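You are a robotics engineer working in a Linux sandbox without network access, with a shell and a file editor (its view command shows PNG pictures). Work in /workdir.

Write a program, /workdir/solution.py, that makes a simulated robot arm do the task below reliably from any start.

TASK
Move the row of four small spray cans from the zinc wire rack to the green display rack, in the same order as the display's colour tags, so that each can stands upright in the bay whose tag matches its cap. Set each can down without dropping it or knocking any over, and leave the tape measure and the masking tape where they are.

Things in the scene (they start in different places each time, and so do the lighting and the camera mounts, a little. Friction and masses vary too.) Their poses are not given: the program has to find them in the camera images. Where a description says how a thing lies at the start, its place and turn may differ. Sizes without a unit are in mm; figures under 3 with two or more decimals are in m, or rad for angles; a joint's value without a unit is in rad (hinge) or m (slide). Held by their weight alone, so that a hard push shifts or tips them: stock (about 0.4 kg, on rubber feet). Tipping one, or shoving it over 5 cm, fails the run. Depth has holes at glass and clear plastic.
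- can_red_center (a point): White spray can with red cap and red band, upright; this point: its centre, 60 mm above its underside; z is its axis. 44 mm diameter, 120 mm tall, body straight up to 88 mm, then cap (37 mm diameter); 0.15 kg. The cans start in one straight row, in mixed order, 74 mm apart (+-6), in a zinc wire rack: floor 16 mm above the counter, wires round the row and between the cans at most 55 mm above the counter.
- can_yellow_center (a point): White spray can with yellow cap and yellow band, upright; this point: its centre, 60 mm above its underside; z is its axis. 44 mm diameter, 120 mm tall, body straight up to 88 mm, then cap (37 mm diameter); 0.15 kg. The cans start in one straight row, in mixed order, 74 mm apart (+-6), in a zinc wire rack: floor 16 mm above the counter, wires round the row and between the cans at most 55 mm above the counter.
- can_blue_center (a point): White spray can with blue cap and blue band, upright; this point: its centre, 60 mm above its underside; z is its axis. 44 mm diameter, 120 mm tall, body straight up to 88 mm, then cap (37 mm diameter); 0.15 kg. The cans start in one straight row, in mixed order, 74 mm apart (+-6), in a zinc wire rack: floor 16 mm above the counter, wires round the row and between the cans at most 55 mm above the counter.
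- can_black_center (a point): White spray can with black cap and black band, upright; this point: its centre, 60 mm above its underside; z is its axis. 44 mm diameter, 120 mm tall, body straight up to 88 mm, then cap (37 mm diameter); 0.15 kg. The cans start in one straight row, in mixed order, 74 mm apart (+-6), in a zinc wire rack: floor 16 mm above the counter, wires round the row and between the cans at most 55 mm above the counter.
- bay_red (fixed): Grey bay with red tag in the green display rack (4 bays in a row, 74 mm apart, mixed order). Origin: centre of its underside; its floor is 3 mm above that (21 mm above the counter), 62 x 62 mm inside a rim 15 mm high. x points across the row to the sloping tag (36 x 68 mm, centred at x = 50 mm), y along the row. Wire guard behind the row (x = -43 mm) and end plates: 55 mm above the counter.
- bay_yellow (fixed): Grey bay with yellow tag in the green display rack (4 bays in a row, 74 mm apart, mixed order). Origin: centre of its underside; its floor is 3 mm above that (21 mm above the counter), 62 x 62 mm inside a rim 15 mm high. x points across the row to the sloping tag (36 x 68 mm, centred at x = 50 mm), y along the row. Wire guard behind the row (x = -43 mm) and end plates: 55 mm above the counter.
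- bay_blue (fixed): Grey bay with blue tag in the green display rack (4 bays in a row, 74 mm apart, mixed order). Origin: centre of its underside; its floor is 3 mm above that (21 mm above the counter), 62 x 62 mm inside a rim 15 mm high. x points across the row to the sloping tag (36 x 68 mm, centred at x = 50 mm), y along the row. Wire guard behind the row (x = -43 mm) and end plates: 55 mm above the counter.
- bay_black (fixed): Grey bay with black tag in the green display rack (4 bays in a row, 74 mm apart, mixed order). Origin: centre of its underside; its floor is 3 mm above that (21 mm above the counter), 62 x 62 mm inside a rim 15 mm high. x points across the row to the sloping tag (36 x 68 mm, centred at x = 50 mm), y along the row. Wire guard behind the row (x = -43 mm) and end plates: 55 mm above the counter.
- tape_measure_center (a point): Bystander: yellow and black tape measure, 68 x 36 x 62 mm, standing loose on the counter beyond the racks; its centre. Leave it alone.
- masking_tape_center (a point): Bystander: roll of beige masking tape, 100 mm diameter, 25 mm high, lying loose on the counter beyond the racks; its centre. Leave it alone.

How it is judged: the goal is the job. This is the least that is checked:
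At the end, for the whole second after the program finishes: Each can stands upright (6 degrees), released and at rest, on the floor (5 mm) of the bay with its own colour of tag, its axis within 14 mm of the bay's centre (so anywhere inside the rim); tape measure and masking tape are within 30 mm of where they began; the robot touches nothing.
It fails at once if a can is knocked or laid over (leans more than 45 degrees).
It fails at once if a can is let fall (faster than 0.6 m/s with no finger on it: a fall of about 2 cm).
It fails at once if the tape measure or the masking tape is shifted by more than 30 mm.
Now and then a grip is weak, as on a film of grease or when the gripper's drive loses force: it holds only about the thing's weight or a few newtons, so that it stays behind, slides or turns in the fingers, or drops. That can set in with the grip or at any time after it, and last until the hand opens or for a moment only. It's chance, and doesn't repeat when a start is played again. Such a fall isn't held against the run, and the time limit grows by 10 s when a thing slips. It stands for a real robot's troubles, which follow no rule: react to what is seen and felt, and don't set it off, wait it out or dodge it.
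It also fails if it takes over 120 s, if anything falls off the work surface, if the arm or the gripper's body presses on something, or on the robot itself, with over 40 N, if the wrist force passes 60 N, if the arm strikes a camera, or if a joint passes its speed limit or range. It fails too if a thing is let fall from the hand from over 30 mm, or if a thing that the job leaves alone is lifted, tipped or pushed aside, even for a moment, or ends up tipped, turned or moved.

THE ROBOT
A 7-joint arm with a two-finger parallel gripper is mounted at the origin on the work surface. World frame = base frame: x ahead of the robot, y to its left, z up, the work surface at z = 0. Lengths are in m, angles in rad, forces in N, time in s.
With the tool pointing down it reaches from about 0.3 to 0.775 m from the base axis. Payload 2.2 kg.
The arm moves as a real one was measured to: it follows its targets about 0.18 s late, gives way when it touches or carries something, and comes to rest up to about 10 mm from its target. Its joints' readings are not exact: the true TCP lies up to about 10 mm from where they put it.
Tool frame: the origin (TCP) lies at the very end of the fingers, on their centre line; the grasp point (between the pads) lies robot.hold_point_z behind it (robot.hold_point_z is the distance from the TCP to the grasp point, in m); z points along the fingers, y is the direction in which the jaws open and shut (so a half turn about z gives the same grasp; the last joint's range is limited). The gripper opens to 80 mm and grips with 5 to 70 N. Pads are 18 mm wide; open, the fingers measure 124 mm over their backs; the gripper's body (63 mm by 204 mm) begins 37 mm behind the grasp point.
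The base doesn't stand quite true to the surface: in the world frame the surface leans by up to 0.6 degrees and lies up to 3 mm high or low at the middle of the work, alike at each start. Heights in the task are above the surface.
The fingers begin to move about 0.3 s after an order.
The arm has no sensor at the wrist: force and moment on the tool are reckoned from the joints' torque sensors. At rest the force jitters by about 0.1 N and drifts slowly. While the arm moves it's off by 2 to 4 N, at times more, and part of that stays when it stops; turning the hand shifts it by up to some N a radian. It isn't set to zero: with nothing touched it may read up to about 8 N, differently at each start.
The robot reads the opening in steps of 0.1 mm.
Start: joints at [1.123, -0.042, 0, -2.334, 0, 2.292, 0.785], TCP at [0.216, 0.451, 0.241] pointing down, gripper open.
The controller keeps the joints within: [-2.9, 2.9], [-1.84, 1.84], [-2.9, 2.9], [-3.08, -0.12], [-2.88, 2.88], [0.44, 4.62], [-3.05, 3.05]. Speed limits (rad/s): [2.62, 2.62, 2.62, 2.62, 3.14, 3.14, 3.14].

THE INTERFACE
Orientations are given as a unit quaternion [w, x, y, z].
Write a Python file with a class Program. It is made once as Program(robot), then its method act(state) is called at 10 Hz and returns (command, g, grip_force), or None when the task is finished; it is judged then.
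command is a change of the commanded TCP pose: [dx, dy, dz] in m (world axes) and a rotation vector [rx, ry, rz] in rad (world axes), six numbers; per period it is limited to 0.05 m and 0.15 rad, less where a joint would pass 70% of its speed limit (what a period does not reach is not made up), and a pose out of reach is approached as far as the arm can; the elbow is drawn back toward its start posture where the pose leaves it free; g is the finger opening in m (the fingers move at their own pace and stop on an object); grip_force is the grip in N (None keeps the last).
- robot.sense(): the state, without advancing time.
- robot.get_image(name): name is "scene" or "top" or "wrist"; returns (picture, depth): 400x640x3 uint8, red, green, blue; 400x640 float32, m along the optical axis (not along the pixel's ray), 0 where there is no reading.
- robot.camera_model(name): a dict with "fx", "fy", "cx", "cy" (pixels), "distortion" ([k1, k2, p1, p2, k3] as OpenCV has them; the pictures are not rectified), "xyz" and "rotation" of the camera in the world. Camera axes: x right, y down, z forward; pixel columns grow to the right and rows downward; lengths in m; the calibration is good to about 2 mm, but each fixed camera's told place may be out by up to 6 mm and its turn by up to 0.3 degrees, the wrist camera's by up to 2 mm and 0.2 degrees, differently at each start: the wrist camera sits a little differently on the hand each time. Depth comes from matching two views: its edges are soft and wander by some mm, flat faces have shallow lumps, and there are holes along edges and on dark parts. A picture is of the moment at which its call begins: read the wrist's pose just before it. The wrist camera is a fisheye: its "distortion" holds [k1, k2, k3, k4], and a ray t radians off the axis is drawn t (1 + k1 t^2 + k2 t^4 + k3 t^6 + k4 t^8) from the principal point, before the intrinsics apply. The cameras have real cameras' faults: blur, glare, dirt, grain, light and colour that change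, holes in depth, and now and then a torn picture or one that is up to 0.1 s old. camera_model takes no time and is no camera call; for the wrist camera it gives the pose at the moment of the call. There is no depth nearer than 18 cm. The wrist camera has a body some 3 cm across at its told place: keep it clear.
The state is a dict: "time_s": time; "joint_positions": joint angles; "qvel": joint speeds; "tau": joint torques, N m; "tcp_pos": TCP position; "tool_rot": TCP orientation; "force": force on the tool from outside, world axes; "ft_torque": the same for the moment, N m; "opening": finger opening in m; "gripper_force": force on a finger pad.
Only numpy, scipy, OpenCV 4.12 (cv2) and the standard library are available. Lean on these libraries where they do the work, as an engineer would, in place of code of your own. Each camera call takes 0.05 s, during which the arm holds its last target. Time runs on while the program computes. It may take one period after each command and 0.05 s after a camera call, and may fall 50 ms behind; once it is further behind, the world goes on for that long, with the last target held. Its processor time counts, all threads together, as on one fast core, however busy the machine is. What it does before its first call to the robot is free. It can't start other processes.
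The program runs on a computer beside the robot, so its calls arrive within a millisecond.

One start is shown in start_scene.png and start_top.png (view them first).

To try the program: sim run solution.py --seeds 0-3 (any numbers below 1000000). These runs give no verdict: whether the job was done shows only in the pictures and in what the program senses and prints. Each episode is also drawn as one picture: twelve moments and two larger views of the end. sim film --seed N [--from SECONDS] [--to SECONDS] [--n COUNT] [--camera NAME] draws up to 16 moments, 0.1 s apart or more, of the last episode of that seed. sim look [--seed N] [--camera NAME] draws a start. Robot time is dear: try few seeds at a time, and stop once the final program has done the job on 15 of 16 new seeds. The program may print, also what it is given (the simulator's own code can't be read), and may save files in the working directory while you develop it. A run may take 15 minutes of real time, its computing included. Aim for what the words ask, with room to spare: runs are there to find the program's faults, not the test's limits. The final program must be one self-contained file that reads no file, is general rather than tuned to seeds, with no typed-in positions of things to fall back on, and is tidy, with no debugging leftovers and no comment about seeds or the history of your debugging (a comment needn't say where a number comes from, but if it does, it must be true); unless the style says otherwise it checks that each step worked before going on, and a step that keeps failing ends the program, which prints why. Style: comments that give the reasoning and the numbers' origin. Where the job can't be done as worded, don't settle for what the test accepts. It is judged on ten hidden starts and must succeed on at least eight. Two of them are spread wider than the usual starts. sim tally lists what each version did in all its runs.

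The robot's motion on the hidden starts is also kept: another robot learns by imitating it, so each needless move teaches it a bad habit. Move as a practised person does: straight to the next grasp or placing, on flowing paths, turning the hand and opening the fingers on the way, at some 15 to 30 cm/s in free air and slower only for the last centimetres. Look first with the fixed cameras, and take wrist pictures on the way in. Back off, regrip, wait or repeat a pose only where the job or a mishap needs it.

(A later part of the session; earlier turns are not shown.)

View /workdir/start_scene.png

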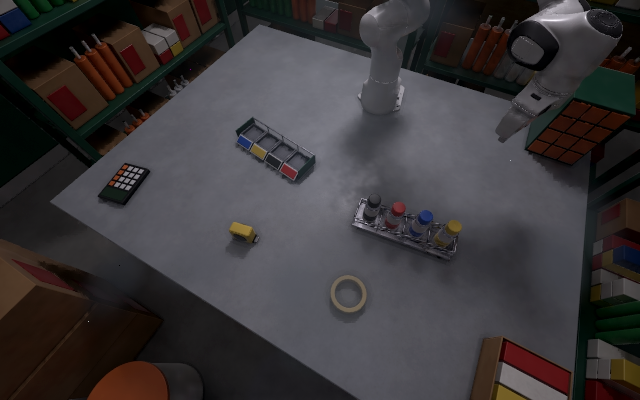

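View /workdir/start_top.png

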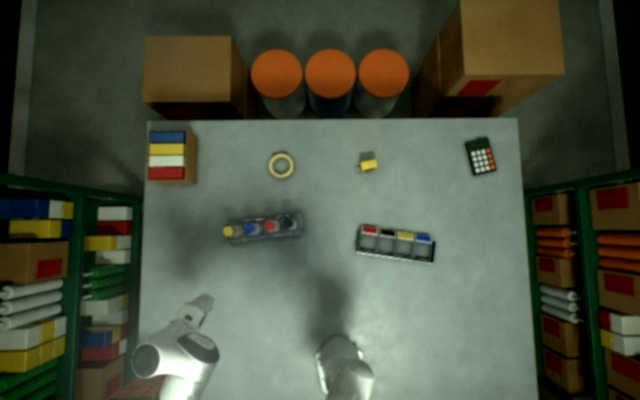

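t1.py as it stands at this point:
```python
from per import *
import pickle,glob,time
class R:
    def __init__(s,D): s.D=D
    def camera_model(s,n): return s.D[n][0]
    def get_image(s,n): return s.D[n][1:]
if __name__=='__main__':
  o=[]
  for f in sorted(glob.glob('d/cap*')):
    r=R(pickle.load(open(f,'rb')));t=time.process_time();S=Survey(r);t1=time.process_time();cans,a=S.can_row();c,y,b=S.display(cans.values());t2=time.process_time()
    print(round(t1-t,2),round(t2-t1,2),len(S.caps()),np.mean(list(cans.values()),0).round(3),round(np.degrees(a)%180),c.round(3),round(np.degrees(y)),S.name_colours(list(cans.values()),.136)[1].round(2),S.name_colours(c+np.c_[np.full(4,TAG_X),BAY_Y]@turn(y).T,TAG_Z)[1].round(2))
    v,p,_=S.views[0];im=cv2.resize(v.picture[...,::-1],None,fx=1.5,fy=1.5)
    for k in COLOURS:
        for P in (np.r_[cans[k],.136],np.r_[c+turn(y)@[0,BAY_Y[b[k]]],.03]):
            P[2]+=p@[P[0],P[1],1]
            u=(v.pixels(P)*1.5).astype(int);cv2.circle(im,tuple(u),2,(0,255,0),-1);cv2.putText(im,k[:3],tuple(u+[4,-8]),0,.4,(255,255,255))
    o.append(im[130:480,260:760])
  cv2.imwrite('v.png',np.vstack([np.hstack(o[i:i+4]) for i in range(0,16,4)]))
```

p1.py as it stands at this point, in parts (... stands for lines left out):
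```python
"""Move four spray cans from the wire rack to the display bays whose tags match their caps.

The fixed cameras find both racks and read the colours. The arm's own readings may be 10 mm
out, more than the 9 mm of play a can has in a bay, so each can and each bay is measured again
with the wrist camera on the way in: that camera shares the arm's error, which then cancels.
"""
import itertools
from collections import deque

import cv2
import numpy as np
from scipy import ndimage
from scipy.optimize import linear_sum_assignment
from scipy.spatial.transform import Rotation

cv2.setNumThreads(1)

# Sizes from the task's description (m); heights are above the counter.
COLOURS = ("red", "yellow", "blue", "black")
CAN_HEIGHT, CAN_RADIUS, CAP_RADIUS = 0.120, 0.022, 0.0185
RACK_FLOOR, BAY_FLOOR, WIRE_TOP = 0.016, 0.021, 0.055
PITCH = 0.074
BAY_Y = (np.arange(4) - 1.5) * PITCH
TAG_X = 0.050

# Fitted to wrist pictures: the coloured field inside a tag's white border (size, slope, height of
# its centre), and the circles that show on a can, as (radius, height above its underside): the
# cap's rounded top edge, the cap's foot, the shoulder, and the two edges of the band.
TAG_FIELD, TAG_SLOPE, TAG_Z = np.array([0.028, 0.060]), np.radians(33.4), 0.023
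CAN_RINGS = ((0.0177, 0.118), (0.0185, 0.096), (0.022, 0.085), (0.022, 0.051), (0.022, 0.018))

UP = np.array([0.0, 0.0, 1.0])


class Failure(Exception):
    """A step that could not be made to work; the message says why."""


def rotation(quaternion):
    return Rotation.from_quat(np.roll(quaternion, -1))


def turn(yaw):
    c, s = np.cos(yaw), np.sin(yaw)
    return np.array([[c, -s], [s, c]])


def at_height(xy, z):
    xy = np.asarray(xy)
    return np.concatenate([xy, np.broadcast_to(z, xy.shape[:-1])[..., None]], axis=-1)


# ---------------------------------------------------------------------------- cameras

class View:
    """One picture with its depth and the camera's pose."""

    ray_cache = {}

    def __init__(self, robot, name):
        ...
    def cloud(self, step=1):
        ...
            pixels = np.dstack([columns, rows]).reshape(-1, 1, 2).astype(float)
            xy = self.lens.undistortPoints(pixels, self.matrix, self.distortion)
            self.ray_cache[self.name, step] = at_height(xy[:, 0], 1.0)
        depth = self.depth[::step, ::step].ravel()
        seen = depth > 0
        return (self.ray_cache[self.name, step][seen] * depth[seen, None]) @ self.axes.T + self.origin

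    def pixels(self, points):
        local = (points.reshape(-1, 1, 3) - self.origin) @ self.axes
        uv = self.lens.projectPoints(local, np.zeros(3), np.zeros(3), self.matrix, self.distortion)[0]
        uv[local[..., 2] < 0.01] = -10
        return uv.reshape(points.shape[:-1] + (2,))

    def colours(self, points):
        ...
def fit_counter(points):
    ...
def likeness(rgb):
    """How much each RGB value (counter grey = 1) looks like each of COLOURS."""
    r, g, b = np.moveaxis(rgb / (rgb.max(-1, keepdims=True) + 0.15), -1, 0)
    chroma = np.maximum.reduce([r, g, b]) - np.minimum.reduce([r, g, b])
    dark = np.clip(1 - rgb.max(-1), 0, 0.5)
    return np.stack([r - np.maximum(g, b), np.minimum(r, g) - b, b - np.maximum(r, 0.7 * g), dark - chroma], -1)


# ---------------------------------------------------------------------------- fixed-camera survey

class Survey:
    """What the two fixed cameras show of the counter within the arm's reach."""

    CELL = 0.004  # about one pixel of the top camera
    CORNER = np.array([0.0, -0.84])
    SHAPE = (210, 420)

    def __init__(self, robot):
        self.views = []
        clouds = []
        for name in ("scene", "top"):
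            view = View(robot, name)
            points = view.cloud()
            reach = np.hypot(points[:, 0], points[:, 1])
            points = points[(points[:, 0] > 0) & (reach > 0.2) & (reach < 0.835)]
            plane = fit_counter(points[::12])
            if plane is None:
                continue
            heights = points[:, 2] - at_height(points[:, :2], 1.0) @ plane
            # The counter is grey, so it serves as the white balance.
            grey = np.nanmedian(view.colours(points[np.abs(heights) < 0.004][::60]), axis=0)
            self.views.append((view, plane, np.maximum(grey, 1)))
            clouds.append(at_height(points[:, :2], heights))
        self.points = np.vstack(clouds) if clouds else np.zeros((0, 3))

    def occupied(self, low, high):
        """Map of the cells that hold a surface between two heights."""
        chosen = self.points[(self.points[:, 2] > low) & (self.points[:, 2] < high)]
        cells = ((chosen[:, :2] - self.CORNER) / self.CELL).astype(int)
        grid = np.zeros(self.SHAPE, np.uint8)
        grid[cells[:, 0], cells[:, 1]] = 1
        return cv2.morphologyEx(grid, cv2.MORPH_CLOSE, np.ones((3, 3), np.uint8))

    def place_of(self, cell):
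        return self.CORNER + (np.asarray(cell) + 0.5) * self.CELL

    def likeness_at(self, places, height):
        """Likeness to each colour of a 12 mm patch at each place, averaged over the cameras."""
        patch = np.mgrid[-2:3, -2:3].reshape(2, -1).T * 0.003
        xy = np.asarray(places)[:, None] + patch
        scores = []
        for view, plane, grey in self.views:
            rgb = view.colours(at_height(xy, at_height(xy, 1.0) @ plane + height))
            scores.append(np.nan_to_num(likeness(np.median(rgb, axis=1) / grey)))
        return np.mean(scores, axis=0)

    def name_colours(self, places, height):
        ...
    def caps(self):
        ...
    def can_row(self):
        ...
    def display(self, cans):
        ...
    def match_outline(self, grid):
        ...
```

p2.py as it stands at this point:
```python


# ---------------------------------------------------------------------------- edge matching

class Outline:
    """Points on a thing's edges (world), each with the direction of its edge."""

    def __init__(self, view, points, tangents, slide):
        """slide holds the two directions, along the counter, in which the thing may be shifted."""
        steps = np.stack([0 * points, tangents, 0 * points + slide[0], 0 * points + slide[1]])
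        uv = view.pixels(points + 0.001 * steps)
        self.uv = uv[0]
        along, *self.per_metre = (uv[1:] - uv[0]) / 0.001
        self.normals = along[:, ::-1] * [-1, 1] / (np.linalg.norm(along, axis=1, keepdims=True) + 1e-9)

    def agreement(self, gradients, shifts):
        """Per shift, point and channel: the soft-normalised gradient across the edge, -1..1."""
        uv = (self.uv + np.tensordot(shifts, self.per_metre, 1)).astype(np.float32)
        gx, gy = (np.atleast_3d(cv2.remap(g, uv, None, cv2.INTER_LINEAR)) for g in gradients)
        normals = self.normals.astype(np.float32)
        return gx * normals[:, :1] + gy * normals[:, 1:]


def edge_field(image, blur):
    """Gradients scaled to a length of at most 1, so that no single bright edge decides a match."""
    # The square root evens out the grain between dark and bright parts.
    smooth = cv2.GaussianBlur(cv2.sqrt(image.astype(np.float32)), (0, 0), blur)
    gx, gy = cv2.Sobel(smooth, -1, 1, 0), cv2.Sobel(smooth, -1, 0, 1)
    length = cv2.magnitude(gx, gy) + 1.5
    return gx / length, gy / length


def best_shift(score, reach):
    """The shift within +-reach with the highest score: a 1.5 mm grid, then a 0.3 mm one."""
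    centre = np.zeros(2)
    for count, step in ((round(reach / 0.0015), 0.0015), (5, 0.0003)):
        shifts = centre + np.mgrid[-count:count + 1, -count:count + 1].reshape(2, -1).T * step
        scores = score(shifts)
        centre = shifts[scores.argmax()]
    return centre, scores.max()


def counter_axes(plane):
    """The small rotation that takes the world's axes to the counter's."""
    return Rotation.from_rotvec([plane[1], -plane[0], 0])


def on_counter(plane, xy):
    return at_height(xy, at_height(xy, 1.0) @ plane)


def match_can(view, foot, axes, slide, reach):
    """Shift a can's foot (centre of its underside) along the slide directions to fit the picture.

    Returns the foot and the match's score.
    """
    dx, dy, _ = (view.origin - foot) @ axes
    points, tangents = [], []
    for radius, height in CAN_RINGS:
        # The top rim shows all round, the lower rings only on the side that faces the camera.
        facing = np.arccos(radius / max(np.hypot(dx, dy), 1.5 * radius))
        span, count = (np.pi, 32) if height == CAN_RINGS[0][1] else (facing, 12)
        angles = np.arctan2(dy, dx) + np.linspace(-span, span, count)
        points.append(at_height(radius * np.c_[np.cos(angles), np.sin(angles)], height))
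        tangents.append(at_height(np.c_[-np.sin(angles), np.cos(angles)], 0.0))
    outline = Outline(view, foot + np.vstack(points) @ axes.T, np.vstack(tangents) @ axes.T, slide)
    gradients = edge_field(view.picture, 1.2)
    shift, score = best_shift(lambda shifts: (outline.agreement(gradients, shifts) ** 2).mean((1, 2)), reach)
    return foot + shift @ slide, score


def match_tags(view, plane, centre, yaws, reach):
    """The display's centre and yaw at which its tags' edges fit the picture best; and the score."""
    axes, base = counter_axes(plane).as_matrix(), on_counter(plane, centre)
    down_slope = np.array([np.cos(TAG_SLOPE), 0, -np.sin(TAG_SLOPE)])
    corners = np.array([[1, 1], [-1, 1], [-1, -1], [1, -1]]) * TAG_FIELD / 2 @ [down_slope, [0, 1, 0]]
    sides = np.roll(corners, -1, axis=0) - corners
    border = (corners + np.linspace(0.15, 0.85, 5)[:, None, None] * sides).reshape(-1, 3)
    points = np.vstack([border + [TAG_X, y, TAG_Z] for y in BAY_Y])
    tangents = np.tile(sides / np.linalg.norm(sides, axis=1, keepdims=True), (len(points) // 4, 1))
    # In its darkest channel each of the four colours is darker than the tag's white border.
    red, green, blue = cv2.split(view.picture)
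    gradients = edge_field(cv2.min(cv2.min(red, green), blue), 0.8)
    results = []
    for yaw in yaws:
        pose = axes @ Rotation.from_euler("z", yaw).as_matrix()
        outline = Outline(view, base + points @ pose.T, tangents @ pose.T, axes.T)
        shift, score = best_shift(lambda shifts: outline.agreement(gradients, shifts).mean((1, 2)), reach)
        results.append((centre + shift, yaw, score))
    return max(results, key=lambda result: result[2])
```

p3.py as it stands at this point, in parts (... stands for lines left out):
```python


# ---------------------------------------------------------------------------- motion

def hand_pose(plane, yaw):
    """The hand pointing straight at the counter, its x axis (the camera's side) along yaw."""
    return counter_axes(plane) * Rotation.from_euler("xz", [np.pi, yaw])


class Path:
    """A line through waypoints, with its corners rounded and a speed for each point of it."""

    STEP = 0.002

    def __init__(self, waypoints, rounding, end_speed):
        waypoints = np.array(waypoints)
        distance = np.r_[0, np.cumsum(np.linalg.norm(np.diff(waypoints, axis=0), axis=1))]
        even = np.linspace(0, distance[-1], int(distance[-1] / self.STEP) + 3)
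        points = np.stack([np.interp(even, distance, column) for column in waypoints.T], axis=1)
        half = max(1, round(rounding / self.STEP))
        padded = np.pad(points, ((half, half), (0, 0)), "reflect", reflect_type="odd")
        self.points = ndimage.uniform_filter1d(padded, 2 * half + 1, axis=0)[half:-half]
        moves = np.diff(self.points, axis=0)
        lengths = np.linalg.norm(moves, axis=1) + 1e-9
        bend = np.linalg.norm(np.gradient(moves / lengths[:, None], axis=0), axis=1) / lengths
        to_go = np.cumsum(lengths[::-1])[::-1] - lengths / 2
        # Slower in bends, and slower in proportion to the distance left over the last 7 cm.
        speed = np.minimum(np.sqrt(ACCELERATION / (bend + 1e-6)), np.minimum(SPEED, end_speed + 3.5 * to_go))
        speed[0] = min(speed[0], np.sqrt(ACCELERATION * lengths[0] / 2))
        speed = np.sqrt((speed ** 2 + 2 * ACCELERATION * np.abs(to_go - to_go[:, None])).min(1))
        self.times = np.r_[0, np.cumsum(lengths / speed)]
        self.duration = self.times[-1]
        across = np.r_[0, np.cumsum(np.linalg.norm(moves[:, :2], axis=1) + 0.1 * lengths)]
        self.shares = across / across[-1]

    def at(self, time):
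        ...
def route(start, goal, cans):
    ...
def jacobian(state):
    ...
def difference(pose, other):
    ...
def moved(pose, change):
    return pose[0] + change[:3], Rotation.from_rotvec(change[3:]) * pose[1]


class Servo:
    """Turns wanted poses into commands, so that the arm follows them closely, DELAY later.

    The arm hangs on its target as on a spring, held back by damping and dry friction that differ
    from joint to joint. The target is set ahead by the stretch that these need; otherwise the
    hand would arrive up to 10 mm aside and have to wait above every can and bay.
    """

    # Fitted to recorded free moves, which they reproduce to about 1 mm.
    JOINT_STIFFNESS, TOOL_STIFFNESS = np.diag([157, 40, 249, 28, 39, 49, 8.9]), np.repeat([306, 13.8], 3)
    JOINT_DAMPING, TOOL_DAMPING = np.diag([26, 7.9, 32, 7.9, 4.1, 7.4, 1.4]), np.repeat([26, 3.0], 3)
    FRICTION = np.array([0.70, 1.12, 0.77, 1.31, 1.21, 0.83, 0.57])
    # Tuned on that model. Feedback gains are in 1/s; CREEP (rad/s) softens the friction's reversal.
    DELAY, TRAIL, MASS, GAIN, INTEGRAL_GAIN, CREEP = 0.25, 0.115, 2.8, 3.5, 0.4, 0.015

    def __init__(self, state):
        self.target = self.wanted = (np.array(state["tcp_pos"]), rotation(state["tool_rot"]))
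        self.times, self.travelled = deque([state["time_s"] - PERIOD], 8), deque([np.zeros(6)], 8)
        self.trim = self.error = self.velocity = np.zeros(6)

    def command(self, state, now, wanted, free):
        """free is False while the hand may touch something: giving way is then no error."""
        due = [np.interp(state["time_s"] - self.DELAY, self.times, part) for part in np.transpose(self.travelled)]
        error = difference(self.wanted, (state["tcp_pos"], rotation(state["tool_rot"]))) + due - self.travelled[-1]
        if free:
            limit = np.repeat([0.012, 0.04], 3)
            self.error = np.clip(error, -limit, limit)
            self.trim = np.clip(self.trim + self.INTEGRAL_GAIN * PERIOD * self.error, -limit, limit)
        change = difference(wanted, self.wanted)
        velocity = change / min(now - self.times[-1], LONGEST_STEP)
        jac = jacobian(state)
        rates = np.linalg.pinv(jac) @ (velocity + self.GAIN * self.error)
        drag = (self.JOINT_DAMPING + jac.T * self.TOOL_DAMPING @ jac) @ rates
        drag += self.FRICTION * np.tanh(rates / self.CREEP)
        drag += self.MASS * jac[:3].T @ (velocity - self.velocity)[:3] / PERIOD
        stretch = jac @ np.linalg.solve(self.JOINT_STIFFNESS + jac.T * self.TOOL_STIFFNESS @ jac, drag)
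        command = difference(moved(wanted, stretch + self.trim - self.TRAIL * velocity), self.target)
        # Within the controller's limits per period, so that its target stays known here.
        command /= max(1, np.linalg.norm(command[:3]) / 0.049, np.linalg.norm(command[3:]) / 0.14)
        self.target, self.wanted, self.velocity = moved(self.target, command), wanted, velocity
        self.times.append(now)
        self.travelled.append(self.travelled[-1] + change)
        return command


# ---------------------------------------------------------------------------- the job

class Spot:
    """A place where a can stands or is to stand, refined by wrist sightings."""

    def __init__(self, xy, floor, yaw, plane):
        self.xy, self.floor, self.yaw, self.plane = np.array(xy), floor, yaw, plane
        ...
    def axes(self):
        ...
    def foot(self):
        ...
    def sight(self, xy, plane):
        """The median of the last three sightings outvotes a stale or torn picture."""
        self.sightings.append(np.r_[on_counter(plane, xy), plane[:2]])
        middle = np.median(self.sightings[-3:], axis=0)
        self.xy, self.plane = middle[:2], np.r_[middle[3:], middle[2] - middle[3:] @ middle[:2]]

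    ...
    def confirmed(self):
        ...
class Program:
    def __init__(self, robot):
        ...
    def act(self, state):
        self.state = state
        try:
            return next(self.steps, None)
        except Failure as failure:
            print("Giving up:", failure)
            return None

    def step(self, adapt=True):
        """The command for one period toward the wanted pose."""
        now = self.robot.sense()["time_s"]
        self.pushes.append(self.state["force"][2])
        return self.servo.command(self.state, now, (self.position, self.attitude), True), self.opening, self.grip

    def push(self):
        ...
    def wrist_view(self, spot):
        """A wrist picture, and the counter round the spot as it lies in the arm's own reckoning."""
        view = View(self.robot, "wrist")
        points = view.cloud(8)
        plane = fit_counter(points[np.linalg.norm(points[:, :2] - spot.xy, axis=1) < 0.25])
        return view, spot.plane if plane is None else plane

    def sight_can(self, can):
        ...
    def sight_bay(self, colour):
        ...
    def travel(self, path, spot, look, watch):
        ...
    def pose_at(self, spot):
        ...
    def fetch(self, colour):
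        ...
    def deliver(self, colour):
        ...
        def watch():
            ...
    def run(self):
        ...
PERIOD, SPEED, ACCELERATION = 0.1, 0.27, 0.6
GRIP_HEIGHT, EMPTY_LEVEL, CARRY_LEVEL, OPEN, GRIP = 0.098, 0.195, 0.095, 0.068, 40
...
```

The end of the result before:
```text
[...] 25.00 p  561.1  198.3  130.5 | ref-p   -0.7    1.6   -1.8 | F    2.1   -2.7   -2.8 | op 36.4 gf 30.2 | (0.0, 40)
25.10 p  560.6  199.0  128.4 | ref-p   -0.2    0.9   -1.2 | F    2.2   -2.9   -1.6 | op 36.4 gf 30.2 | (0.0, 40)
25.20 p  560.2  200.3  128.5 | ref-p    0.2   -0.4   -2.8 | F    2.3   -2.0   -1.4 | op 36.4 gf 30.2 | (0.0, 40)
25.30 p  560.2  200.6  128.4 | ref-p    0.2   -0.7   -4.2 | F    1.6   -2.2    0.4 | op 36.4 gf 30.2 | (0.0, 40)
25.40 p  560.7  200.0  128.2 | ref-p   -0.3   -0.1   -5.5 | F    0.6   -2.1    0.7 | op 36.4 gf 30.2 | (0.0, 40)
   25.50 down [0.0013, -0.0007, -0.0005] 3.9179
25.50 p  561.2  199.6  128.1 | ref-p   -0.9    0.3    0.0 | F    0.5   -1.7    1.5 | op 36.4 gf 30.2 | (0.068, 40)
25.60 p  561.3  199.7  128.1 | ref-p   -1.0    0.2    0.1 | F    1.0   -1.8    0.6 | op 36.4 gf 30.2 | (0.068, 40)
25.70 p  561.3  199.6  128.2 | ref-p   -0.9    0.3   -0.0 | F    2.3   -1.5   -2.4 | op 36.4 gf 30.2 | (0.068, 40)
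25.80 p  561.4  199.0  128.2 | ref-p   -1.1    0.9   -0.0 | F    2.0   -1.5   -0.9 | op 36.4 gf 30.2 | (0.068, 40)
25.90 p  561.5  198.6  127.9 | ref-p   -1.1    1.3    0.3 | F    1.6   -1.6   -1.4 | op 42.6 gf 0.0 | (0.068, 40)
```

```bash
cd /workdir; python3 - <<'E'
s=open('p1.py').read()
s=s.replace("from scipy.optimize import linear_sum_assignment","from scipy.optimize import least_squares, linear_sum_assignment").replace("from collections import deque","from collections import deque\nfrom functools import cache, cached_property")
s=s.replace("""which then cancels.
""","""which then cancels.
Each can is taken by its cap, jaws across the row, carried low past the others and lowered until
the floor is felt. A can that slips is set down and gripped anew; one that drops is looked for.
""")
s=s.replace("CAN_HEIGHT, CAN_RADIUS, CAP_RADIUS = 0.120, 0.022, 0.0185","CAN_HEIGHT, BODY_HEIGHT, CAN_RADIUS, CAP_RADIUS = 0.120, 0.088, 0.022, 0.0185")
s=s.replace('''UP = np.array([0.0, 0.0, 1.0])
''','''# The pads are centred on the cap's straight side (96 to 120 mm); the hand's body clears it by 24 mm.
CAP_GRASP = 0.107
OPEN = 0.068  # 15 mm of air on each side of the cap
GRIP = 45.0  # N; ample for a can of 1.5 N
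CARRY_LEVEL = WIRE_TOP + 0.032  # of the can's underside: clear of the wires even if it slides 20 mm
CLEAR_LEVEL = BAY_FLOOR + CAN_HEIGHT + 0.05  # well above every standing can
LOOKOUT_LEVEL = 0.30  # from here the wrist camera has depth on everything below it
SPEED, ACCELERATION = 0.27, 0.6
PERIOD, LONGEST_STEP = 0.1, 0.16  # a step with a picture in it takes 0.15 s
UP = np.array([0.0, 0.0, 1.0])
''')
s=s.replace('''says why."""
''','''says why."""


class Mishap(Exception):
    """A step went wrong in a way that can be put right."""


class Slipping(Mishap):
    """The can is still in the hand, but not held firmly."""


class Blocked(Mishap):
    """The hand or the can met something on the way down."""


class Missing(Mishap):
    """The can is not where it should be."""
''')
s=s.replace('''    def pixels(self, points):''','''    @cached_property
    def colour_edges(self):
        return edge_field(self.picture, 1.2)

    @cached_property
    def white_edges(self):
        """In its darkest channel each of the four colours is darker than white."""
        red, green, blue = cv2.split(self.picture)
        return edge_field(cv2.min(cv2.min(red, green), blue), 0.8)

    def pixels(self, points):''')
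s=s.replace('''fixed-camera survey''','survey').replace('''"""What the two fixed cameras show of the counter within the arm's reach."""''','''"""What the cameras show of the counter within the arm's reach; z is height above the counter."""''')
s=s.replace('''    def __init__(self, robot):
        self.views = []
        clouds = []
        for name in ("scene", "top"):
            view = View(robot, name)
            points = view.cloud()
''','''    def __init__(self, views):
        self.views = []
        clouds = []
        for view in views:
            points = view.cloud(2 if view.name == "wrist" else 1)
''')
s=s.replace('''        cells = ((chosen[:, :2] - self.CORNER) / self.CELL).astype(int)
        grid = np.zeros(self.SHAPE, np.uint8)
        grid[cells[:, 0], cells[:, 1]] = 1
        return cv2.morphologyEx(grid, cv2.MORPH_CLOSE, np.ones((3, 3), np.uint8))
''','''        return self.footprint(chosen)

    def footprint(self, points):
        grid = np.zeros(self.SHAPE, np.uint8)
        grid[self.cells(points)] = 1
        return cv2.morphologyEx(grid, cv2.MORPH_CLOSE, np.ones((3, 3), np.uint8))

    def cells(self, points):
        cells = ((points[..., :2] - self.CORNER) / self.CELL).astype(int)
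        return tuple(np.clip(cells, 0, np.subtract(self.SHAPE, 1)).T)
''')
s=s.replace('''    def likeness_at(''','''    @cached_property
    def room(self):
        """Map of the distance to the nearest thing on the counter."""
        things = ndimage.binary_opening(self.occupied(0.012, 0.2), np.ones((3, 3)))
        return ndimage.distance_transform_edt(~things) * self.CELL

    def likeness_at(''')
s+='''
    def stands_at(self, xy):
        """Whether something at that place rises well above the wires, as only a standing can does."""
        near = self.points[np.linalg.norm(self.points[:, :2] - xy, axis=1) < CAN_RADIUS + 0.012]
        return np.count_nonzero((near[:, 2] > 0.085) & (near[:, 2] < 0.155)) >= 12

    def stray_can(self, colour, before, moved, others):
        """Centre and axis of a can that has got away, or None.

        It is sought among the things that rise above what the first survey (before) showed, apart
        from the cans that stood at the places in moved. The other cans now stand at others.
        """
        heights = np.zeros(self.SHAPE)
        old = before.points[(before.points[:, 2] > 0.008) & (before.points[:, 2] < 0.2)]
        was_can = np.linalg.norm(old[:, None, :2] - moved, axis=2).min(1) < 0.05
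        np.maximum.at(heights, self.cells(old), np.where(was_can, np.minimum(old[:, 2], 0.04), old[:, 2]))
        heights = ndimage.grey_dilation(ndimage.grey_opening(ndimage.grey_closing(heights, 3), 3), 3)
        points = self.points[(self.points[:, 2] > heights[self.cells(self.points)] + 0.014) & (self.points[:, 2] < 0.18)]
        points = points[np.linalg.norm(points[:, None, :2] - others, axis=2).min(1) > CAN_RADIUS + 0.014]
        labels, count = ndimage.label(ndimage.binary_opening(self.footprint(points), np.ones((5, 5))))
        best, best_score = None, 0.1
        for index in range(1, count + 1):
            # From above a can covers 95 cells when it stands and 320 when it lies.
            if 45 < np.count_nonzero(labels == index) < 800:
                for centre, axis, misfit in can_poses(points[labels[self.cells(points)] == index]):
                    score = self.paint_score(colour, centre, axis) - 60 * misfit
                    if score > best_score:
                        best, best_score = (centre, axis), score
        return best

    def paint_score(self, colour, centre, axis):
        """How well the pictures show a can there: band and cap in its colour, white between them."""
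        scores = []
        for view, plane, grey in self.views:
            middle = on_counter(plane, centre[:2]) + centre[2] * UP
            outward = np.cross(axis, np.cross(view.origin - middle, axis))
            outward *= CAP_RADIUS / np.linalg.norm(outward)
            rgb = view.colours(middle + outward + np.outer([-0.025, 0.008, 0.048], axis)) / grey
            if np.isfinite(rgb).all():
                band, white, cap = rgb.min(1)
                paint = likeness(rgb[::2])[:, COLOURS.index(colour)].mean()
                scores.append(paint + (white - max(band, cap)) / (white + max(band, cap) + 0.1))
        return np.mean(sorted(scores)[-2:]) if scores else 0


def surface_distance(points, centre, axis):
    """Signed distance of points from a can: two cylinders, the body and the cap."""
    along = (points - centre) @ axis
    radial = np.linalg.norm(points - centre - along[:, None] * axis, axis=1)
    distances = []
    for radius, length in ((CAN_RADIUS, BODY_HEIGHT), (CAP_RADIUS, CAN_HEIGHT)):
        beyond = np.c_[radial - radius, np.abs(along + (CAN_HEIGHT - length) / 2) - length / 2]
        distances.append(np.linalg.norm(np.maximum(beyond, 0), axis=1) + np.minimum(beyond.max(1), 0))
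    return np.minimum(*distances)


def fit_can(points, centre, axis):
    """Centre, axis and mean misfit of the can that lies closest to depth points, from a first guess."""
    points = points[::1 + len(points) // 300]
    sideways = np.linalg.svd(axis[None])[2][1:]

    def pose(change):
        turned = axis + change[3:] @ sideways / (CAN_HEIGHT / 2)
        return centre + change[:3], turned / np.linalg.norm(turned)

    # The weak pull toward the guess settles what the points leave open.
    fit = least_squares(lambda change: np.r_[surface_distance(points, *pose(change)), 0.3 * change],
                        np.zeros(5), loss="cauchy", f_scale=0.003, x_scale=0.01, max_nfev=25)
    return *pose(fit.x), np.minimum(np.abs(fit.fun[:-5]), 0.012).mean()


def can_poses(points):
    """Fits of a can to a heap of depth points: standing, and lying along the heap either way."""
    middle = np.median(points, axis=0)
    lengthwise = np.linalg.svd(points - middle, full_matrices=False)[2][0]
    yield fit_can(points, np.r_[middle[:2], np.percentile(points[:, 2], 90) - CAN_HEIGHT / 2], UP)
    for axis in (lengthwise, -lengthwise):
        yield fit_can(points, middle - 0.015 * UP, axis)
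'''
open('p1.py','w').write(s)

s=open('p2.py').read()
s=s.replace("""    gradients = edge_field(view.picture, 1.2)
""","""    gradients = view.colour_edges
""")
a=s.index("    # In its darkest");b=s.index("    results = []")
s=s[:a]+"    gradients = view.white_edges\n"+s[b:]
s=s.replace("""    outline = Outline(view, foot""","""    # The two sides of the body, where the line of sight grazes it: the ends of the last ring's arc.
    for x, y, _ in points[-1][[0, -1]]:
        points.append(at_height(np.tile([x, y], (6, 1)), np.linspace(0.01, 0.08, 6)))
        tangents.append(np.tile(UP, (6, 1)))
    outline = Outline(view, foot""")
open('p2.py','w').write(s)

s=open('p3.py').read()
a=s.index("def hand_pose");b=s.index("class Path")
s=s[:a]+'''def grasp_yaw(yaw, xy, near):
    """Of the two equal grasps, half a turn apart, the one closest to near that the last joint allows."""
    # With the hand pointing down the last joint stands at 0.785 + azimuth - yaw; it ends at 3.05.
    options = yaw + np.pi * np.arange(-3, 4)
    options = options[np.abs(0.785 + np.arctan2(xy[1], xy[0]) - options) < 2.6]
    return options[np.abs(options - near).argmin()]


'''+s[b:]
s=s.replace("rounding, end_speed):","rounding, end_speed, start_speed=0.0):").replace("speed[0] = min(speed[0], np.sqrt(ACCELERATION * lengths[0] / 2))","speed[0] = min(speed[0], np.sqrt(start_speed ** 2 + ACCELERATION * lengths[0] / 2))")
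s=s.replace("""        across = np.r_[0, np.cumsum(np.linalg.norm(moves[:, :2], axis=1) + 0.1 * lengths)]
""","""        # The hand turns mostly while it travels sideways, and not while it rises from or sinks into a rack.
        aloft = np.minimum(to_go, to_go[0] - to_go) > 0.03
        across = np.r_[0, np.cumsum(np.linalg.norm(moves[:, :2], axis=1) + (0.3 * aloft + 0.001) * lengths)]
""")
s=s.replace("wanted, free):\n        \"\"\"free is False while the hand may touch something: giving way is then no error.\"\"\"\n","wanted):\n")
s=s.replace("""        if free:
            limit = np.repeat([0.012, 0.04], 3)
            self.error = np.clip(error, -limit, limit)
            self.trim = np""","""        limit = np.repeat([0.012, 0.04], 3)  # so that a blocked hand does not push ever harder
        self.error = np.clip(error, -limit, limit)
        self.trim = np""")
s=s.replace("""    # Tuned on that model. Feedback gains are in 1/s; CREEP (rad/s) softens the friction's reversal.
    DELAY, TRAIL, MASS, GAIN, INTEGRAL_GAIN, CREEP = 0.25, 0.115, 2.8, 3.5, 0.4, 0.015
""","""    # Tuned on that model.
    DELAY, TRAIL = 0.25, 0.115  # s; TRAIL is the part of the delay that is left in on purpose, for smoothness
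    MASS = 2.8  # kg, as felt at the hand
    GAIN, INTEGRAL_GAIN = 3.5, 0.4  # 1/s
    CREEP = 0.015  # rad/s over which the friction reverses
""")
s=s[:s.index("# ---------------------------------------------------------------------------- the job")]
open('p3.py','w').write(s)
E
cat > p4.py <<'E'
# ---------------------------------------------------------------------------- the job

class Spot:
    """Where a can is, or is to be put, in the arm's own reckoning; refined by wrist sightings.

    The can's foot is floor above the counter at xy. The hand's camera side faces along yaw, and
    the can's axis is tipped that way by tilt.
    """

    def __init__(self, xy, floor, yaw, plane, tilt=0.0):
        self.xy, self.floor, self.yaw, self.plane, self.tilt = np.array(xy), floor, yaw, plane, tilt
        self.surveyed = on_counter(plane, self.xy)
        self.sightings = []
        self.in_the_open = False

    @property
    def frame(self):
        return counter_axes(self.plane) * Rotation.from_euler("ZY", [self.yaw, self.tilt])

    @property
    def foot(self):
        return on_counter(self.plane, self.xy) + counter_axes(self.plane).apply(self.floor * UP)

    @property
    def offset(self):
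        """How far the arm's reckoning is from the fixed cameras' here."""
        return on_counter(self.plane, self.xy) - self.surveyed

    @property
    def confirmed(self):
        return sum(np.linalg.norm(seen[:2] - self.xy) < 0.003 for seen in self.sightings[-3:]) >= 2

    def move_to(self, base, slope):
        self.xy, self.plane = base[:2], np.r_[slope, base[2] - slope @ base[:2]]

    def sight(self, xy, plane):
        """The median of the last three sightings outvotes a stale or torn picture."""
        self.sightings.append(np.r_[on_counter(plane, xy), plane[:2]])
        middle = np.median(self.sightings[-3:], axis=0)
        self.move_to(middle[:3], middle[3:])


class Hold:
    """How a can sits in the hand: gripped at a height along it, the hand leaning from its axis."""

    def __init__(self, height, lean, point):
        """point is where the can's axis lies at that height, in the tool frame."""
        self.height, self.lean, self.point = height, lean, point
        self.hand = Rotation.from_euler("YX", [lean, np.pi])
        self.foot = point - self.hand.inv().apply(height * UP)

    def pose_at(self, spot):
        attitude = spot.frame * self.hand
        return spot.foot - attitude.apply(self.foot), attitude


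class Program:
    """The job is written as nested generators, each yield being one period's command."""

    # Edge scores. In recorded pictures true matches lay above these, bare racks below.
    CAN_SEEN, TAGS_SEEN = 0.22, 0.27
    # Upward forces (N). The reading wavers by 1 N in a slow descent and by up to 4 N at speed.
    TOUCH, BUMP = 3.5, 7.0

    def __init__(self, robot):
        self.robot = robot
        self.steps = self.run()

    def act(self, state):
        self.state = state
        try:
            return next(self.steps, None)
        except Failure as failure:
            print("Giving up:", failure)
            return None

    # ---- overall plan

    def run(self):
        self.servo = Servo(self.state)
        self.position, self.attitude = self.servo.wanted
        self.opening, self.pushes = OPEN, deque([self.state["force"][2]], 15)
        self.between_fingers = None
        yield from self.find_racks()
        to_do = self.best_order()
        for _ in range(3):
            for colour in to_do:
                yield from self.shelve(colour)
            yield from self.rise(CLEAR_LEVEL)
            to_do = self.not_in_place(self.not_in_place(COLOURS))
            if not to_do:
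                print("All four cans stand in their bays.")
                return
            for colour in to_do:
                yield from self.search(colour)
        raise Failure(f"no can is seen standing in the {' or the '.join(to_do)} bay")

    def find_racks(self):
        for _ in range(8):
            self.survey = Survey([View(self.robot, "scene"), View(self.robot, "top")])
            row = self.survey.can_row()
            display = row and self.survey.display(row[0].values())
            if display:
                break
            yield self.step()
        else:
            raise Failure("the display was not found" if row else "the row of cans was not found")
        (places, row_yaw), (centre, self.display_yaw, self.bay_numbers) = row, display
        plane = np.mean([plane for _, plane, _ in self.survey.views], axis=0)
        # The jaws open across the rows: the 30 mm between two cans is too little for a finger.
        row_yaw = grasp_yaw(row_yaw, np.mean(list(places.values()), axis=0), self.hand_yaw())
        bay_yaw = grasp_yaw(self.display_yaw + np.pi / 2, centre, row_yaw)
        self.cans = {colour: Spot(xy, RACK_FLOOR, row_yaw, plane) for colour, xy in places.items()}
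        self.bays = {colour: Spot(centre + turn(self.display_yaw) @ [0, BAY_Y[number]], BAY_FLOOR, bay_yaw, plane)
                     for colour, number in self.bay_numbers.items()}
        self.slots = list(self.cans.values())

    def best_order(self):
        """The order with the least travel, the swerves round standing cans included."""
        @cache
        def carrying(colour, done):
            others = [(self.bays if other in done else self.cans)[other].xy for other in COLOURS if other != colour]
            return route(self.cans[colour].xy, self.bays[colour].xy, others)[1]

        def travel(order):
            starts = [self.position[:2]] + [self.bays[colour].xy for colour in order]
            return sum(np.linalg.norm(self.cans[colour].xy - starts[i]) + carrying(colour, frozenset(order[:i]))
                       for i, colour in enumerate(order))

        return min(itertools.permutations(COLOURS), key=travel)

    def not_in_place(self, colours):
        """Those of the colours whose bay the fixed cameras show without a standing can."""
        if not colours:
            return []
        survey = Survey([View(self.robot, "scene"), View(self.robot, "top")])
        return [colour for colour in colours if not survey.stands_at(self.bays[colour].surveyed[:2])]

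    def shelve(self, colour):
        """Bring one can to its bay: one grasp and one carry, unless something goes wrong."""
        mishaps = 0
        while self.cans[colour] is not self.bays[colour]:
            height, lean, goal = self.next_leg(colour)
            try:
                yield from self.fetch(self.cans[colour], height, lean)
                yield from self.deliver(colour, goal)
                trouble = None if self.cans[colour] is goal else "it slipped in the fingers and was set down"
            except Mishap as mishap:
                trouble = mishap
            if trouble:
                mishaps += 1
                print(f"The {colour} can: {trouble}.")
                if mishaps > 4:
                    raise Failure(f"five tries at the {colour} can went wrong")
                if isinstance(trouble, Mishap):
                    yield from self.search(colour)

    def next_leg(self, colour):
        """Height and lean at which to grip the can, and where to take it."""
        can = self.cans[colour]
        tilt = np.degrees(abs(can.tilt))
        # Up to 20 degrees of lean the hand's body still clears the cans in the next bays.
        if tilt < 20:
            return CAP_GRASP, -can.tilt, self.bays[colour]
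        # A lying can is stood up by a quarter turn of the hand, from 30 degrees one way to 60 the
        # other. That needs room, so a fallen can is first taken to the open counter.
        if can.in_the_open:
            cap = can.foot + can.frame.apply(CAP_GRASP * UP)
            return CAP_GRASP, -np.sign(can.tilt) * np.radians(60), self.counter_spot(cap[:2], can.yaw)
        xy = self.open_place(can.xy)
        yaw = grasp_yaw(np.arctan2(xy[1], xy[0]) + np.pi / 2, xy, can.yaw)
        if tilt < 55:
            return CAP_GRASP, -can.tilt, self.counter_spot(xy, yaw)
        foot = xy - np.sign(can.tilt) * turn(yaw) @ [CAP_GRASP, 0]
        return CAN_HEIGHT / 2, -can.tilt, self.counter_spot(foot, yaw, np.sign(can.tilt) * np.pi / 2)

    def open_place(self, near):
        """A place at a comfortable reach with plenty of bare counter round it."""
        places = self.survey.place_of(np.moveaxis(np.indices(Survey.SHAPE), 0, -1))
        merit = np.minimum(self.survey.room, 0.22) - 0.1 * np.linalg.norm(places - near, axis=2)
        merit[(np.abs(np.linalg.norm(places, axis=2) - 0.5) > 0.12) | (places[..., 0] < 0.2)] = -np.inf
        return places.reshape(-1, 2)[merit.argmax()]

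    def nearest_sighted(self, xy):
        sighted = [spot for spot in self.slots + list(self.bays.values()) if spot.confirmed] or self.slots
        return min(sighted, key=lambda spot: np.linalg.norm(spot.xy - xy))

    def counter_spot(self, xy, yaw, tilt=0.0):
        spot = Spot(xy, CAN_RADIUS if tilt else 0.0, yaw, self.nearest_sighted(xy).plane, tilt)
        spot.in_the_open = True
        return spot

    def share_offsets(self):
        """The arm's error changes slowly with place: places not yet sighted borrow the nearest one's."""
        for spot in self.slots + list(self.bays.values()):
            if not spot.sightings:
                known = self.nearest_sighted(spot.xy)
                spot.move_to(spot.surveyed + known.offset, known.plane[:2])

    def other_cans(self, colour):
        return np.array([spot.xy for other, spot in self.cans.items() if other != colour])

    # ---- taking and placing

    def fetch(self, can, height, lean):
        self.hold = Hold(height, lean, -self.robot.hold_point_z * UP)
        goal, _ = self.hold.pose_at(can)
        if self.between_fingers is can:
            waypoints = [self.position, goal]
        else:
            level = max(on_counter(can.plane, can.xy)[2] + CLEAR_LEVEL, goal[2] + 0.06)
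            waypoints = [self.position, at_height(self.position[:2], max(level, self.position[2])),
                         at_height(goal[:2], level), goal]
        if not can.tilt:
            look = self.sight_can
        else:
            look = self.sight_counter if can.in_the_open else self.sight_fallen_can
        self.between_fingers = None
        yield from self.travel(Path(waypoints, 0.056, 0.04), can, look, carrying=False)
        # The fingers start 0.3 s after the order, by when the lagging arm has arrived.
        self.opening = 0.0
        for _ in range(15):
            yield self.step()
            if self.state["gripper_force"] > 0.8 * GRIP:
                break
        if not 2 * CAP_RADIUS - 0.005 < self.state["opening"] < 2 * CAN_RADIUS + 0.005:
            raise Missing("the fingers did not close on it")
        point = can.foot + can.frame.apply(height * UP) - self.state["tcp_pos"]
        # Closing has centred the can between the jaws.
        self.hold = self.first_hold = Hold(height, lean, self.tool().inv().apply(point) * [1, 0, 1])
        self.share_offsets()
        dbg('hold', self.hold.point)

    def deliver(self, colour, goal):
        """Carry the held can to the goal and let go; if it slips, to the nearest safe place instead."""
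        source, others = self.cans[colour], self.other_cans(colour)
        path = self.carry_path(source, goal, others)
        self.slipping, bumps = False, 0
        while True:
            if goal is self.bays[colour]:
                look = partial(self.sight_bay, number=self.bay_numbers[colour])
            else:
                look = None if goal is source else self.sight_counter
            try:
                yield from self.travel(path, goal, look, carrying=True)
                yield from self.touch_down()
                break
            except Slipping:
                self.slipping = True
                goal, path = self.refuge(source, goal, path, others)
                dbg('slipping', goal is source, goal.xy)
            except Blocked as blocked:
                # The rim is 12 mm above a bay's floor; a touch well below that is the floor itself.
                dbg('blocked', str(blocked), self.foot_offset(goal))
                if goal is not self.bays[colour] or self.foot_offset(goal)[2] < 0.006:
                    break
                bumps += 1
                if bumps > 3:
                    raise Failure(f"the {colour} can does not go into its bay: {blocked}")
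                goal.sightings.clear()
                end, _ = self.hold.pose_at(goal)
                path = Path([self.position, at_height(self.position[:2], end[2] + 0.07), end], 0.01, 0.02)
        dbg('down', self.foot_offset(goal), self.push())
        self.cans[colour] = goal
        yield from self.release(goal)

    def carry_path(self, source, goal, others):
        end, _ = self.hold.pose_at(goal)
        curve, _, clearance = route(self.position[:2], end[:2], others)
        level = CARRY_LEVEL
        if source.tilt or clearance < 2 * CAN_RADIUS + 0.014:
            curve, level = np.array([self.position[:2], end[:2]]), CLEAR_LEVEL - 0.02
        counter = np.linspace(*(on_counter(spot.plane, spot.xy)[2] for spot in (source, goal)), len(curve))
        heights = counter + level + CAP_GRASP - self.robot.hold_point_z
        return Path([self.position, *at_height(curve, heights), end], 0.044, 0.02)

    def refuge(self, source, goal, path, others):
        """The soonest place at which a slipping can may be set down, and the path to it."""
        if np.linalg.norm(self.foot_offset(source)[:2]) < 0.012:
            end, _ = self.hold.pose_at(source)
            # The wanted pose has run ahead of the hand: turn back from where the hand is about to be.
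            self.position = (self.position + self.state["tcp_pos"]) / 2
            return source, Path([self.position, at_height(end[:2], self.position[2]), end], 0.01, 0.02)
        ahead = path.points[np.linalg.norm(path.points + self.steered - self.position, axis=1).argmin():] + self.steered
        speed = np.linalg.norm(self.servo.velocity[:3])
        offset = self.nearest_sighted(self.position[:2]).offset
        # Far enough on to brake, with room for the can beside the racks and for the open fingers.
        fit = ((np.linalg.norm(ahead[:, :2] - self.position[:2], axis=1) > 0.05)
               & (np.linalg.norm(ahead[:, :2] - goal.xy, axis=1) > 0.12)
               & (self.survey.room[self.survey.cells(ahead - offset)] > CAN_RADIUS + 0.008)
               & (np.linalg.norm(ahead[:, None, :2] - others, axis=2).min(1) > 0.095))
        if fit.any() and not source.tilt:
            ahead = ahead[:fit.argmax() + 1]
            goal = self.counter_spot(ahead[-1, :2], self.hand_yaw())
            ahead = np.vstack([ahead, self.hold.pose_at(goal)[0]])
            return goal, Path([self.position, *ahead[1:]], 0.03, 0.02, speed)
        return goal, Path([self.position, *ahead[min(1, len(ahead) - 1):]], 0.006, 0.02, speed)

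    def touch_down(self):
        """Creep on down until the floor is felt."""
        # The floor's height is known to a few mm. If 18 mm of travel meets no force, the can is
        # already standing and a weak grip is sliding down it.
        for _ in range(12):
            if self.push() > self.TOUCH:
                return
            self.position = self.position - 0.0015 * UP
            yield self.step()

    def release(self, spot):
        self.position = at_height(self.position[:2], self.state["tcp_pos"][2])  # stop pressing
        self.opening, held = OPEN, self.state["opening"]
        for _ in range(20):
            yield self.step()
            if self.state["opening"] > held + 0.004:
                break
        else:
            raise Failure("the fingers do not open")
        self.between_fingers = spot
        self.share_offsets()
        if spot.tilt or abs(self.hold.lean) > np.radians(20):
            return
        for _ in range(3):
            xy, score = self.match_standing(spot, *self.wrist_view(spot), reach=0.015)
            dbg('stands', xy - spot.xy, score)
            if score > self.CAN_SEEN and np.abs(turn(-spot.yaw) @ (xy - spot.xy)).max() < 0.011:
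                return
            yield self.step()
        raise Missing("it does not stand where it was set down")

    def search(self, colour):
        """Find a can that has got away, once it has stopped rolling."""
        self.opening, self.between_fingers = OPEN, None
        last = self.cans[colour]
        for _ in range(15):
            # Fingers that may still be on the can must be off it before the hand moves.
            if self.state["gripper_force"] < 1 or self.state["opening"] < CAP_RADIUS:
                break
            yield self.step()
        if not last.tilt and last is not self.bays[colour] and np.linalg.norm(self.position[:2] - last.xy) < 0.08:
            # Most likely it has simply stayed behind.
            yield from self.rise(CLEAR_LEVEL - 0.02)
            while self.state["opening"] < OPEN - 0.015:
                yield self.step()
            last.sightings.clear()
            for _ in range(3):
                self.sight_can(last, *self.wrist_view(last))
                yield self.step()
                if last.confirmed:
                    return
        yield from self.rise(LOOKOUT_LEVEL)
        known, previous = self.nearest_sighted(self.position[:2]), None
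        offset = known.offset * [1, 1, 0]
        for _ in range(15):
            views = [View(self.robot, name) for name in ("scene", "top", "wrist")]
            views[2].origin -= offset
            found = Survey(views).stray_can(colour, self.survey, [slot.surveyed[:2] for slot in self.slots],
                                            self.other_cans(colour) - offset[:2])
            dbg('search', *(found or [None]))
            if found and previous and np.linalg.norm(found[0] - previous[0]) < 0.005:
                self.cans[colour] = self.spot_of(colour, found[0] + offset, found[1], known.plane)
                return
            previous = found
            for _ in range(3):
                yield self.step()
        raise Failure(f"the {colour} can is not seen at rest anywhere within reach")

    def spot_of(self, colour, centre, axis, plane):
        """The spot of a can found with that centre (z above the counter) and axis."""
        if not 0.28 < np.linalg.norm(centre[:2]) < 0.78:
            raise Failure(f"the {colour} can has rolled out of reach")
        if axis[2] < np.cos(np.radians(12)):
            yaw = grasp_yaw(np.arctan2(axis[1], axis[0]), centre, np.arctan2(centre[1], centre[0]) + np.pi / 2)
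            foot = centre - axis * CAN_HEIGHT / 2
            return Spot(foot[:2], foot[2], yaw, plane, np.arctan2(axis[:2] @ turn(yaw)[:, 0], axis[2]))
        # It stands. Depth sees its cap best, and the jaws must open clear of its nearest neighbour.
        cap = centre + axis * CAN_HEIGHT / 2
        home = min(self.slots + list(self.bays.values()), key=lambda spot: np.linalg.norm(spot.xy - cap[:2]))
        if np.linalg.norm(home.xy - cap[:2]) < 0.025 and abs(cap[2] - CAN_HEIGHT - home.floor) < 0.008:
            return Spot(cap[:2], home.floor, home.yaw, home.plane)
        dx, dy = min(self.other_cans(colour) - cap[:2], key=np.linalg.norm)
        yaw = np.arctan2(dy, dx) if np.hypot(dx, dy) < 0.11 else self.hand_yaw()
        floor = cap[2] - CAN_HEIGHT
        return Spot(cap[:2], floor if floor > 0.01 else 0.0, grasp_yaw(yaw, cap, self.hand_yaw()), plane)

    # ---- moving

    def step(self):
        """The command for one period toward the wanted pose."""
        self.pushes.append(self.state["force"][2])
        return self.servo.command(self.state, self.now(), (self.position, self.attitude)), self.opening, GRIP

    def travel(self, path, spot, look, carrying):
        """Follow a path that ends with the held can's foot on the spot, steering by the sightings."""
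        first, correction = self.attitude, np.zeros(3)
        # A large turn on a short path sets the pace: no more than 1 rad/s.
        turning = (self.hold.pose_at(spot)[1] * first.inv()).magnitude() * np.diff(path.shares) / np.diff(path.times)
        pace = 1 / max(1, turning.max())
        clock = looked = self.now() - PERIOD
        progress = waited = 0.0
        self.steered = np.zeros(3)
        while progress < path.duration:
            offset = self.foot_offset(spot)
            close = np.linalg.norm(offset[:2]) < 0.14
            if carrying:
                self.feel_grip()
            if close and self.servo.velocity[2] < 0 and self.push() > self.BUMP:
                raise Blocked("something is in the way")
            sighting = look and close and (offset[2] > 0.02 or not spot.confirmed)
            if (sighting or carrying) and self.now() > looked + (0.2 if sighting or self.slipping else 0.6):
                looked, hand = self.now(), self.robot.sense()
                view, plane = self.wrist_view(spot)
                if sighting:
                    look(spot, view, plane)
                if carrying:
                    self.sight_held_can(view, hand)
            elapsed, clock = min(self.now() - clock, LONGEST_STEP), self.now()
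            goal, last = self.hold.pose_at(spot)
            to_correct = goal - path.points[-1] - correction
            correction = correction + 0.6 * to_correct
            # The last 2 cm are entered only in line with a spot that two sightings agree on.
            entering = np.linalg.norm(path.at(progress + pace * elapsed)[0] - path.points[-1]) < 0.02
            in_line = spot.confirmed and np.linalg.norm(self.servo.error[:2] + to_correct[:2]) < 0.007
            if look and entering and progress > path.duration / 2 and offset[2] > 0.015 and not in_line:
                waited += elapsed
                dbg('gate', spot.confirmed, self.servo.error[:2], to_correct)
                if waited > 2.5:
                    raise Blocked("the hand could not be lined up")
            else:
                progress += pace * elapsed
            point, share = path.at(progress)
            self.steered = share * correction
            self.position = point + self.steered
            self.attitude = Rotation.from_rotvec(share * (last * first.inv()).as_rotvec()) * first
            yield self.step()

    def rise(self, level):
        """Curve up from the present motion to a height above the counter, and come to rest."""
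        velocity = self.servo.velocity[:3]
        speed = np.linalg.norm(velocity)
        ahead = self.position + velocity * [1, 1, 0] * speed / (2 * ACCELERATION)
        height = on_counter(self.nearest_sighted(ahead[:2]).plane, ahead[:2])[2] + level
        path = Path([self.position, ahead, at_height(ahead[:2], max(height, ahead[2] + 0.005))], 0.03, 0.08, speed)
        for time in np.arange(PERIOD, path.duration + Servo.DELAY + PERIOD, PERIOD):
            self.position = path.at(time)[0]
            yield self.step()

    # ---- sensing

    def now(self):
        return self.robot.sense()["time_s"]

    def tool(self):
        return rotation(self.state["tool_rot"])

    def hand_yaw(self):
        x, y, _ = self.attitude.apply([1, 0, 0])
        middle = 0.785 + np.arctan2(self.position[1], self.position[0])  # of the last joint's range
        return middle + (np.arctan2(y, x) - middle + np.pi) % (2 * np.pi) - np.pi

    def foot_offset(self, spot):
        return self.state["tcp_pos"] + self.tool().apply(self.hold.foot) - spot.foot

    def push(self):
        """Upward force on the hand, against that of the last 1.5 s: the reading's zero wanders."""
        return self.state["force"][2] - np.median(self.pushes)

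    def feel_grip(self):
        if self.state["opening"] < 2 * CAP_RADIUS - 0.005:
            raise Missing("it is no longer in the hand")
        if self.state["gripper_force"] < 0.55 * GRIP and not self.slipping:
            raise Slipping

    def wrist_view(self, spot):
        """A wrist picture, and the counter round the spot as it lies in the arm's own reckoning."""
        view = View(self.robot, "wrist")
        points = view.cloud(8)
        plane = fit_counter(points[np.linalg.norm(points[:, :2] - spot.xy, axis=1) < 0.25])
        return view, spot.plane if plane is None else plane

    @staticmethod
    def match_standing(spot, view, plane, reach):
        guess = Spot(spot.xy, spot.floor, spot.yaw, plane)
        axes = guess.frame.as_matrix()
        foot, score = match_can(view, guess.foot, axes, axes.T[:2], reach)
        return spot.xy + (foot - guess.foot)[:2], score

    def sight_can(self, can, view, plane):
        xy, score = self.match_standing(can, view, plane, 0.012 if can.confirmed else 0.027)
        dbg('can', xy, on_counter(plane, xy)[2], score)
        if score > self.CAN_SEEN:
            can.sight(xy, plane)

    def sight_bay(self, bay, view, plane, number):
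        yaw, along = self.display_yaw, [0, BAY_Y[number]]
        # The search stays under half the bays' pitch, so it cannot lock on to the next tag.
        centre, _, _ = match_tags(view, plane, bay.xy - turn(yaw) @ along, [yaw], 0.027)
        centre, yaw, score = match_tags(view, plane, centre, yaw + np.radians(np.linspace(-2, 2, 11)), 0.003)
        dbg('bay', centre + turn(yaw) @ along, on_counter(plane, bay.xy)[2], np.degrees(yaw - self.display_yaw), score)
        if score > self.TAGS_SEEN:
            bay.sight(centre + turn(yaw) @ along, plane)

    @staticmethod
    def sight_counter(spot, view, plane):
        """On the open counter only the height needs measuring."""
        spot.sight(spot.xy, plane)

    @staticmethod
    def sight_fallen_can(can, view, plane):
        axis = can.frame.apply(UP)
        centre = can.foot + axis * CAN_HEIGHT / 2
        points = view.cloud(2)
        points = points[points[:, 2] > on_counter(plane, points[:, :2])[:, 2] + 0.014]
        points = points[surface_distance(points, centre, axis) < 0.012]
        # Depth ends 18 cm from the camera; nearer than that, what is known has to do.
        whole = len(points) > 100 and (centre - view.origin) @ view.axes[:, 2] > 0.22
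        can.sight(can.xy + (fit_can(points, centre, axis)[0] - centre)[:2] if whole else can.xy, plane)
        dbg('fallen', can.xy, whole, len(points))

    def sight_held_can(self, view, hand):
        """Measure how the can sits in the hand now, and notice if it has slid or turned."""
        tool, hold = rotation(hand["tool_rot"]), self.hold

        def match(lean):
            guess = Hold(hold.height, lean, hold.point)
            axes = (tool * guess.hand.inv()).as_matrix()
            foot = start = hand["tcp_pos"] + tool.apply(guess.foot)
            # It can slide only along the pads; the small search across them takes up the camera's own error.
            for slide, reach in ((axes.T[::2], 0.018), (axes.T[:2], 0.003), (axes.T[::2], 0.003)):
                foot, score = match_can(view, foot, axes, slide, reach)
            return score, Hold(hold.height, lean, hold.point + tool.inv().apply(foot - start))

        score, seen = match(hold.lean)
        if score < 0.3 or np.linalg.norm(seen.point - hold.point) > 0.004:
            turned = max(map(match, hold.lean + np.radians([-15, -10, -5, 5, 10, 15])), key=lambda result: result[0])
            if turned[0] > score + 0.03:
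                score, seen = turned
        dbg('held', seen.point, seen.lean, score)
        if score > self.CAN_SEEN:
            self.hold = seen
            slid = abs(seen.point[2] - self.first_hold.point[2]) > 0.006
            if (slid or abs(seen.lean - self.first_hold.lean) > np.radians(8)) and not self.slipping:
                raise Slipping
E
sed -i 's/import cache, cached_property/import cache, cached_property, partial/' p1.py
cat > mk.sh <<'E'
cat p1.py p2.py > per.py; cat p1.py p2.py p3.py p4.py dbg.py > dev.py; cat p1.py p2.py p3.py p4.py | grep -v '^ *dbg(' > solution.py
E
sh mk.sh
cat > t6.py <<'E'
from solution import *
from t1 import R
import pickle,glob,re,time
T=[];F=[];TB=[];FB=[]
for d in glob.glob('d/r*'):
    for l in open(d+'/log'):
        m=re.match(r' +([\d.]+) (can|bay) (\[.*?\])',l)
        if not m: continue
        v=View(R(pickle.load(open(d+'/%06.2f_wrist.pkl'%float(m[1]),'rb'))),'wrist');xy=np.array(eval(m[3]));p=v.cloud(8);pl=fit_counter(p[np.linalg.norm(p[:,:2]-xy,axis=1)<.25])
        if m[2]=='can':
            T.append(Program.match_standing(Spot(xy,.016,1.5,pl),v,pl,.027)[1])
            F.append(min(Program.match_standing(Spot(xy+[0,s*.074],.016,1.5,pl),v,pl,.027)[1] for s in (1,)))
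            FB.append(match_tags(v,pl,xy,[0],.027)[2])
for x in T,F,FB: print(len(x),np.percentile(x,[0,5,10,25,40,50,75,90,100]).round(2))
E
python3 t6.py
```

```text
95 [0.15 0.19 0.24 0.31 0.34 0.37 0.41 0.45 0.52]
95 [0.02 0.08 0.11 0.14 0.17 0.19 0.24 0.3  0.34]
95 [0.08 0.09 0.09 0.1  0.11 0.11 0.13 0.15 0.2 ]
```

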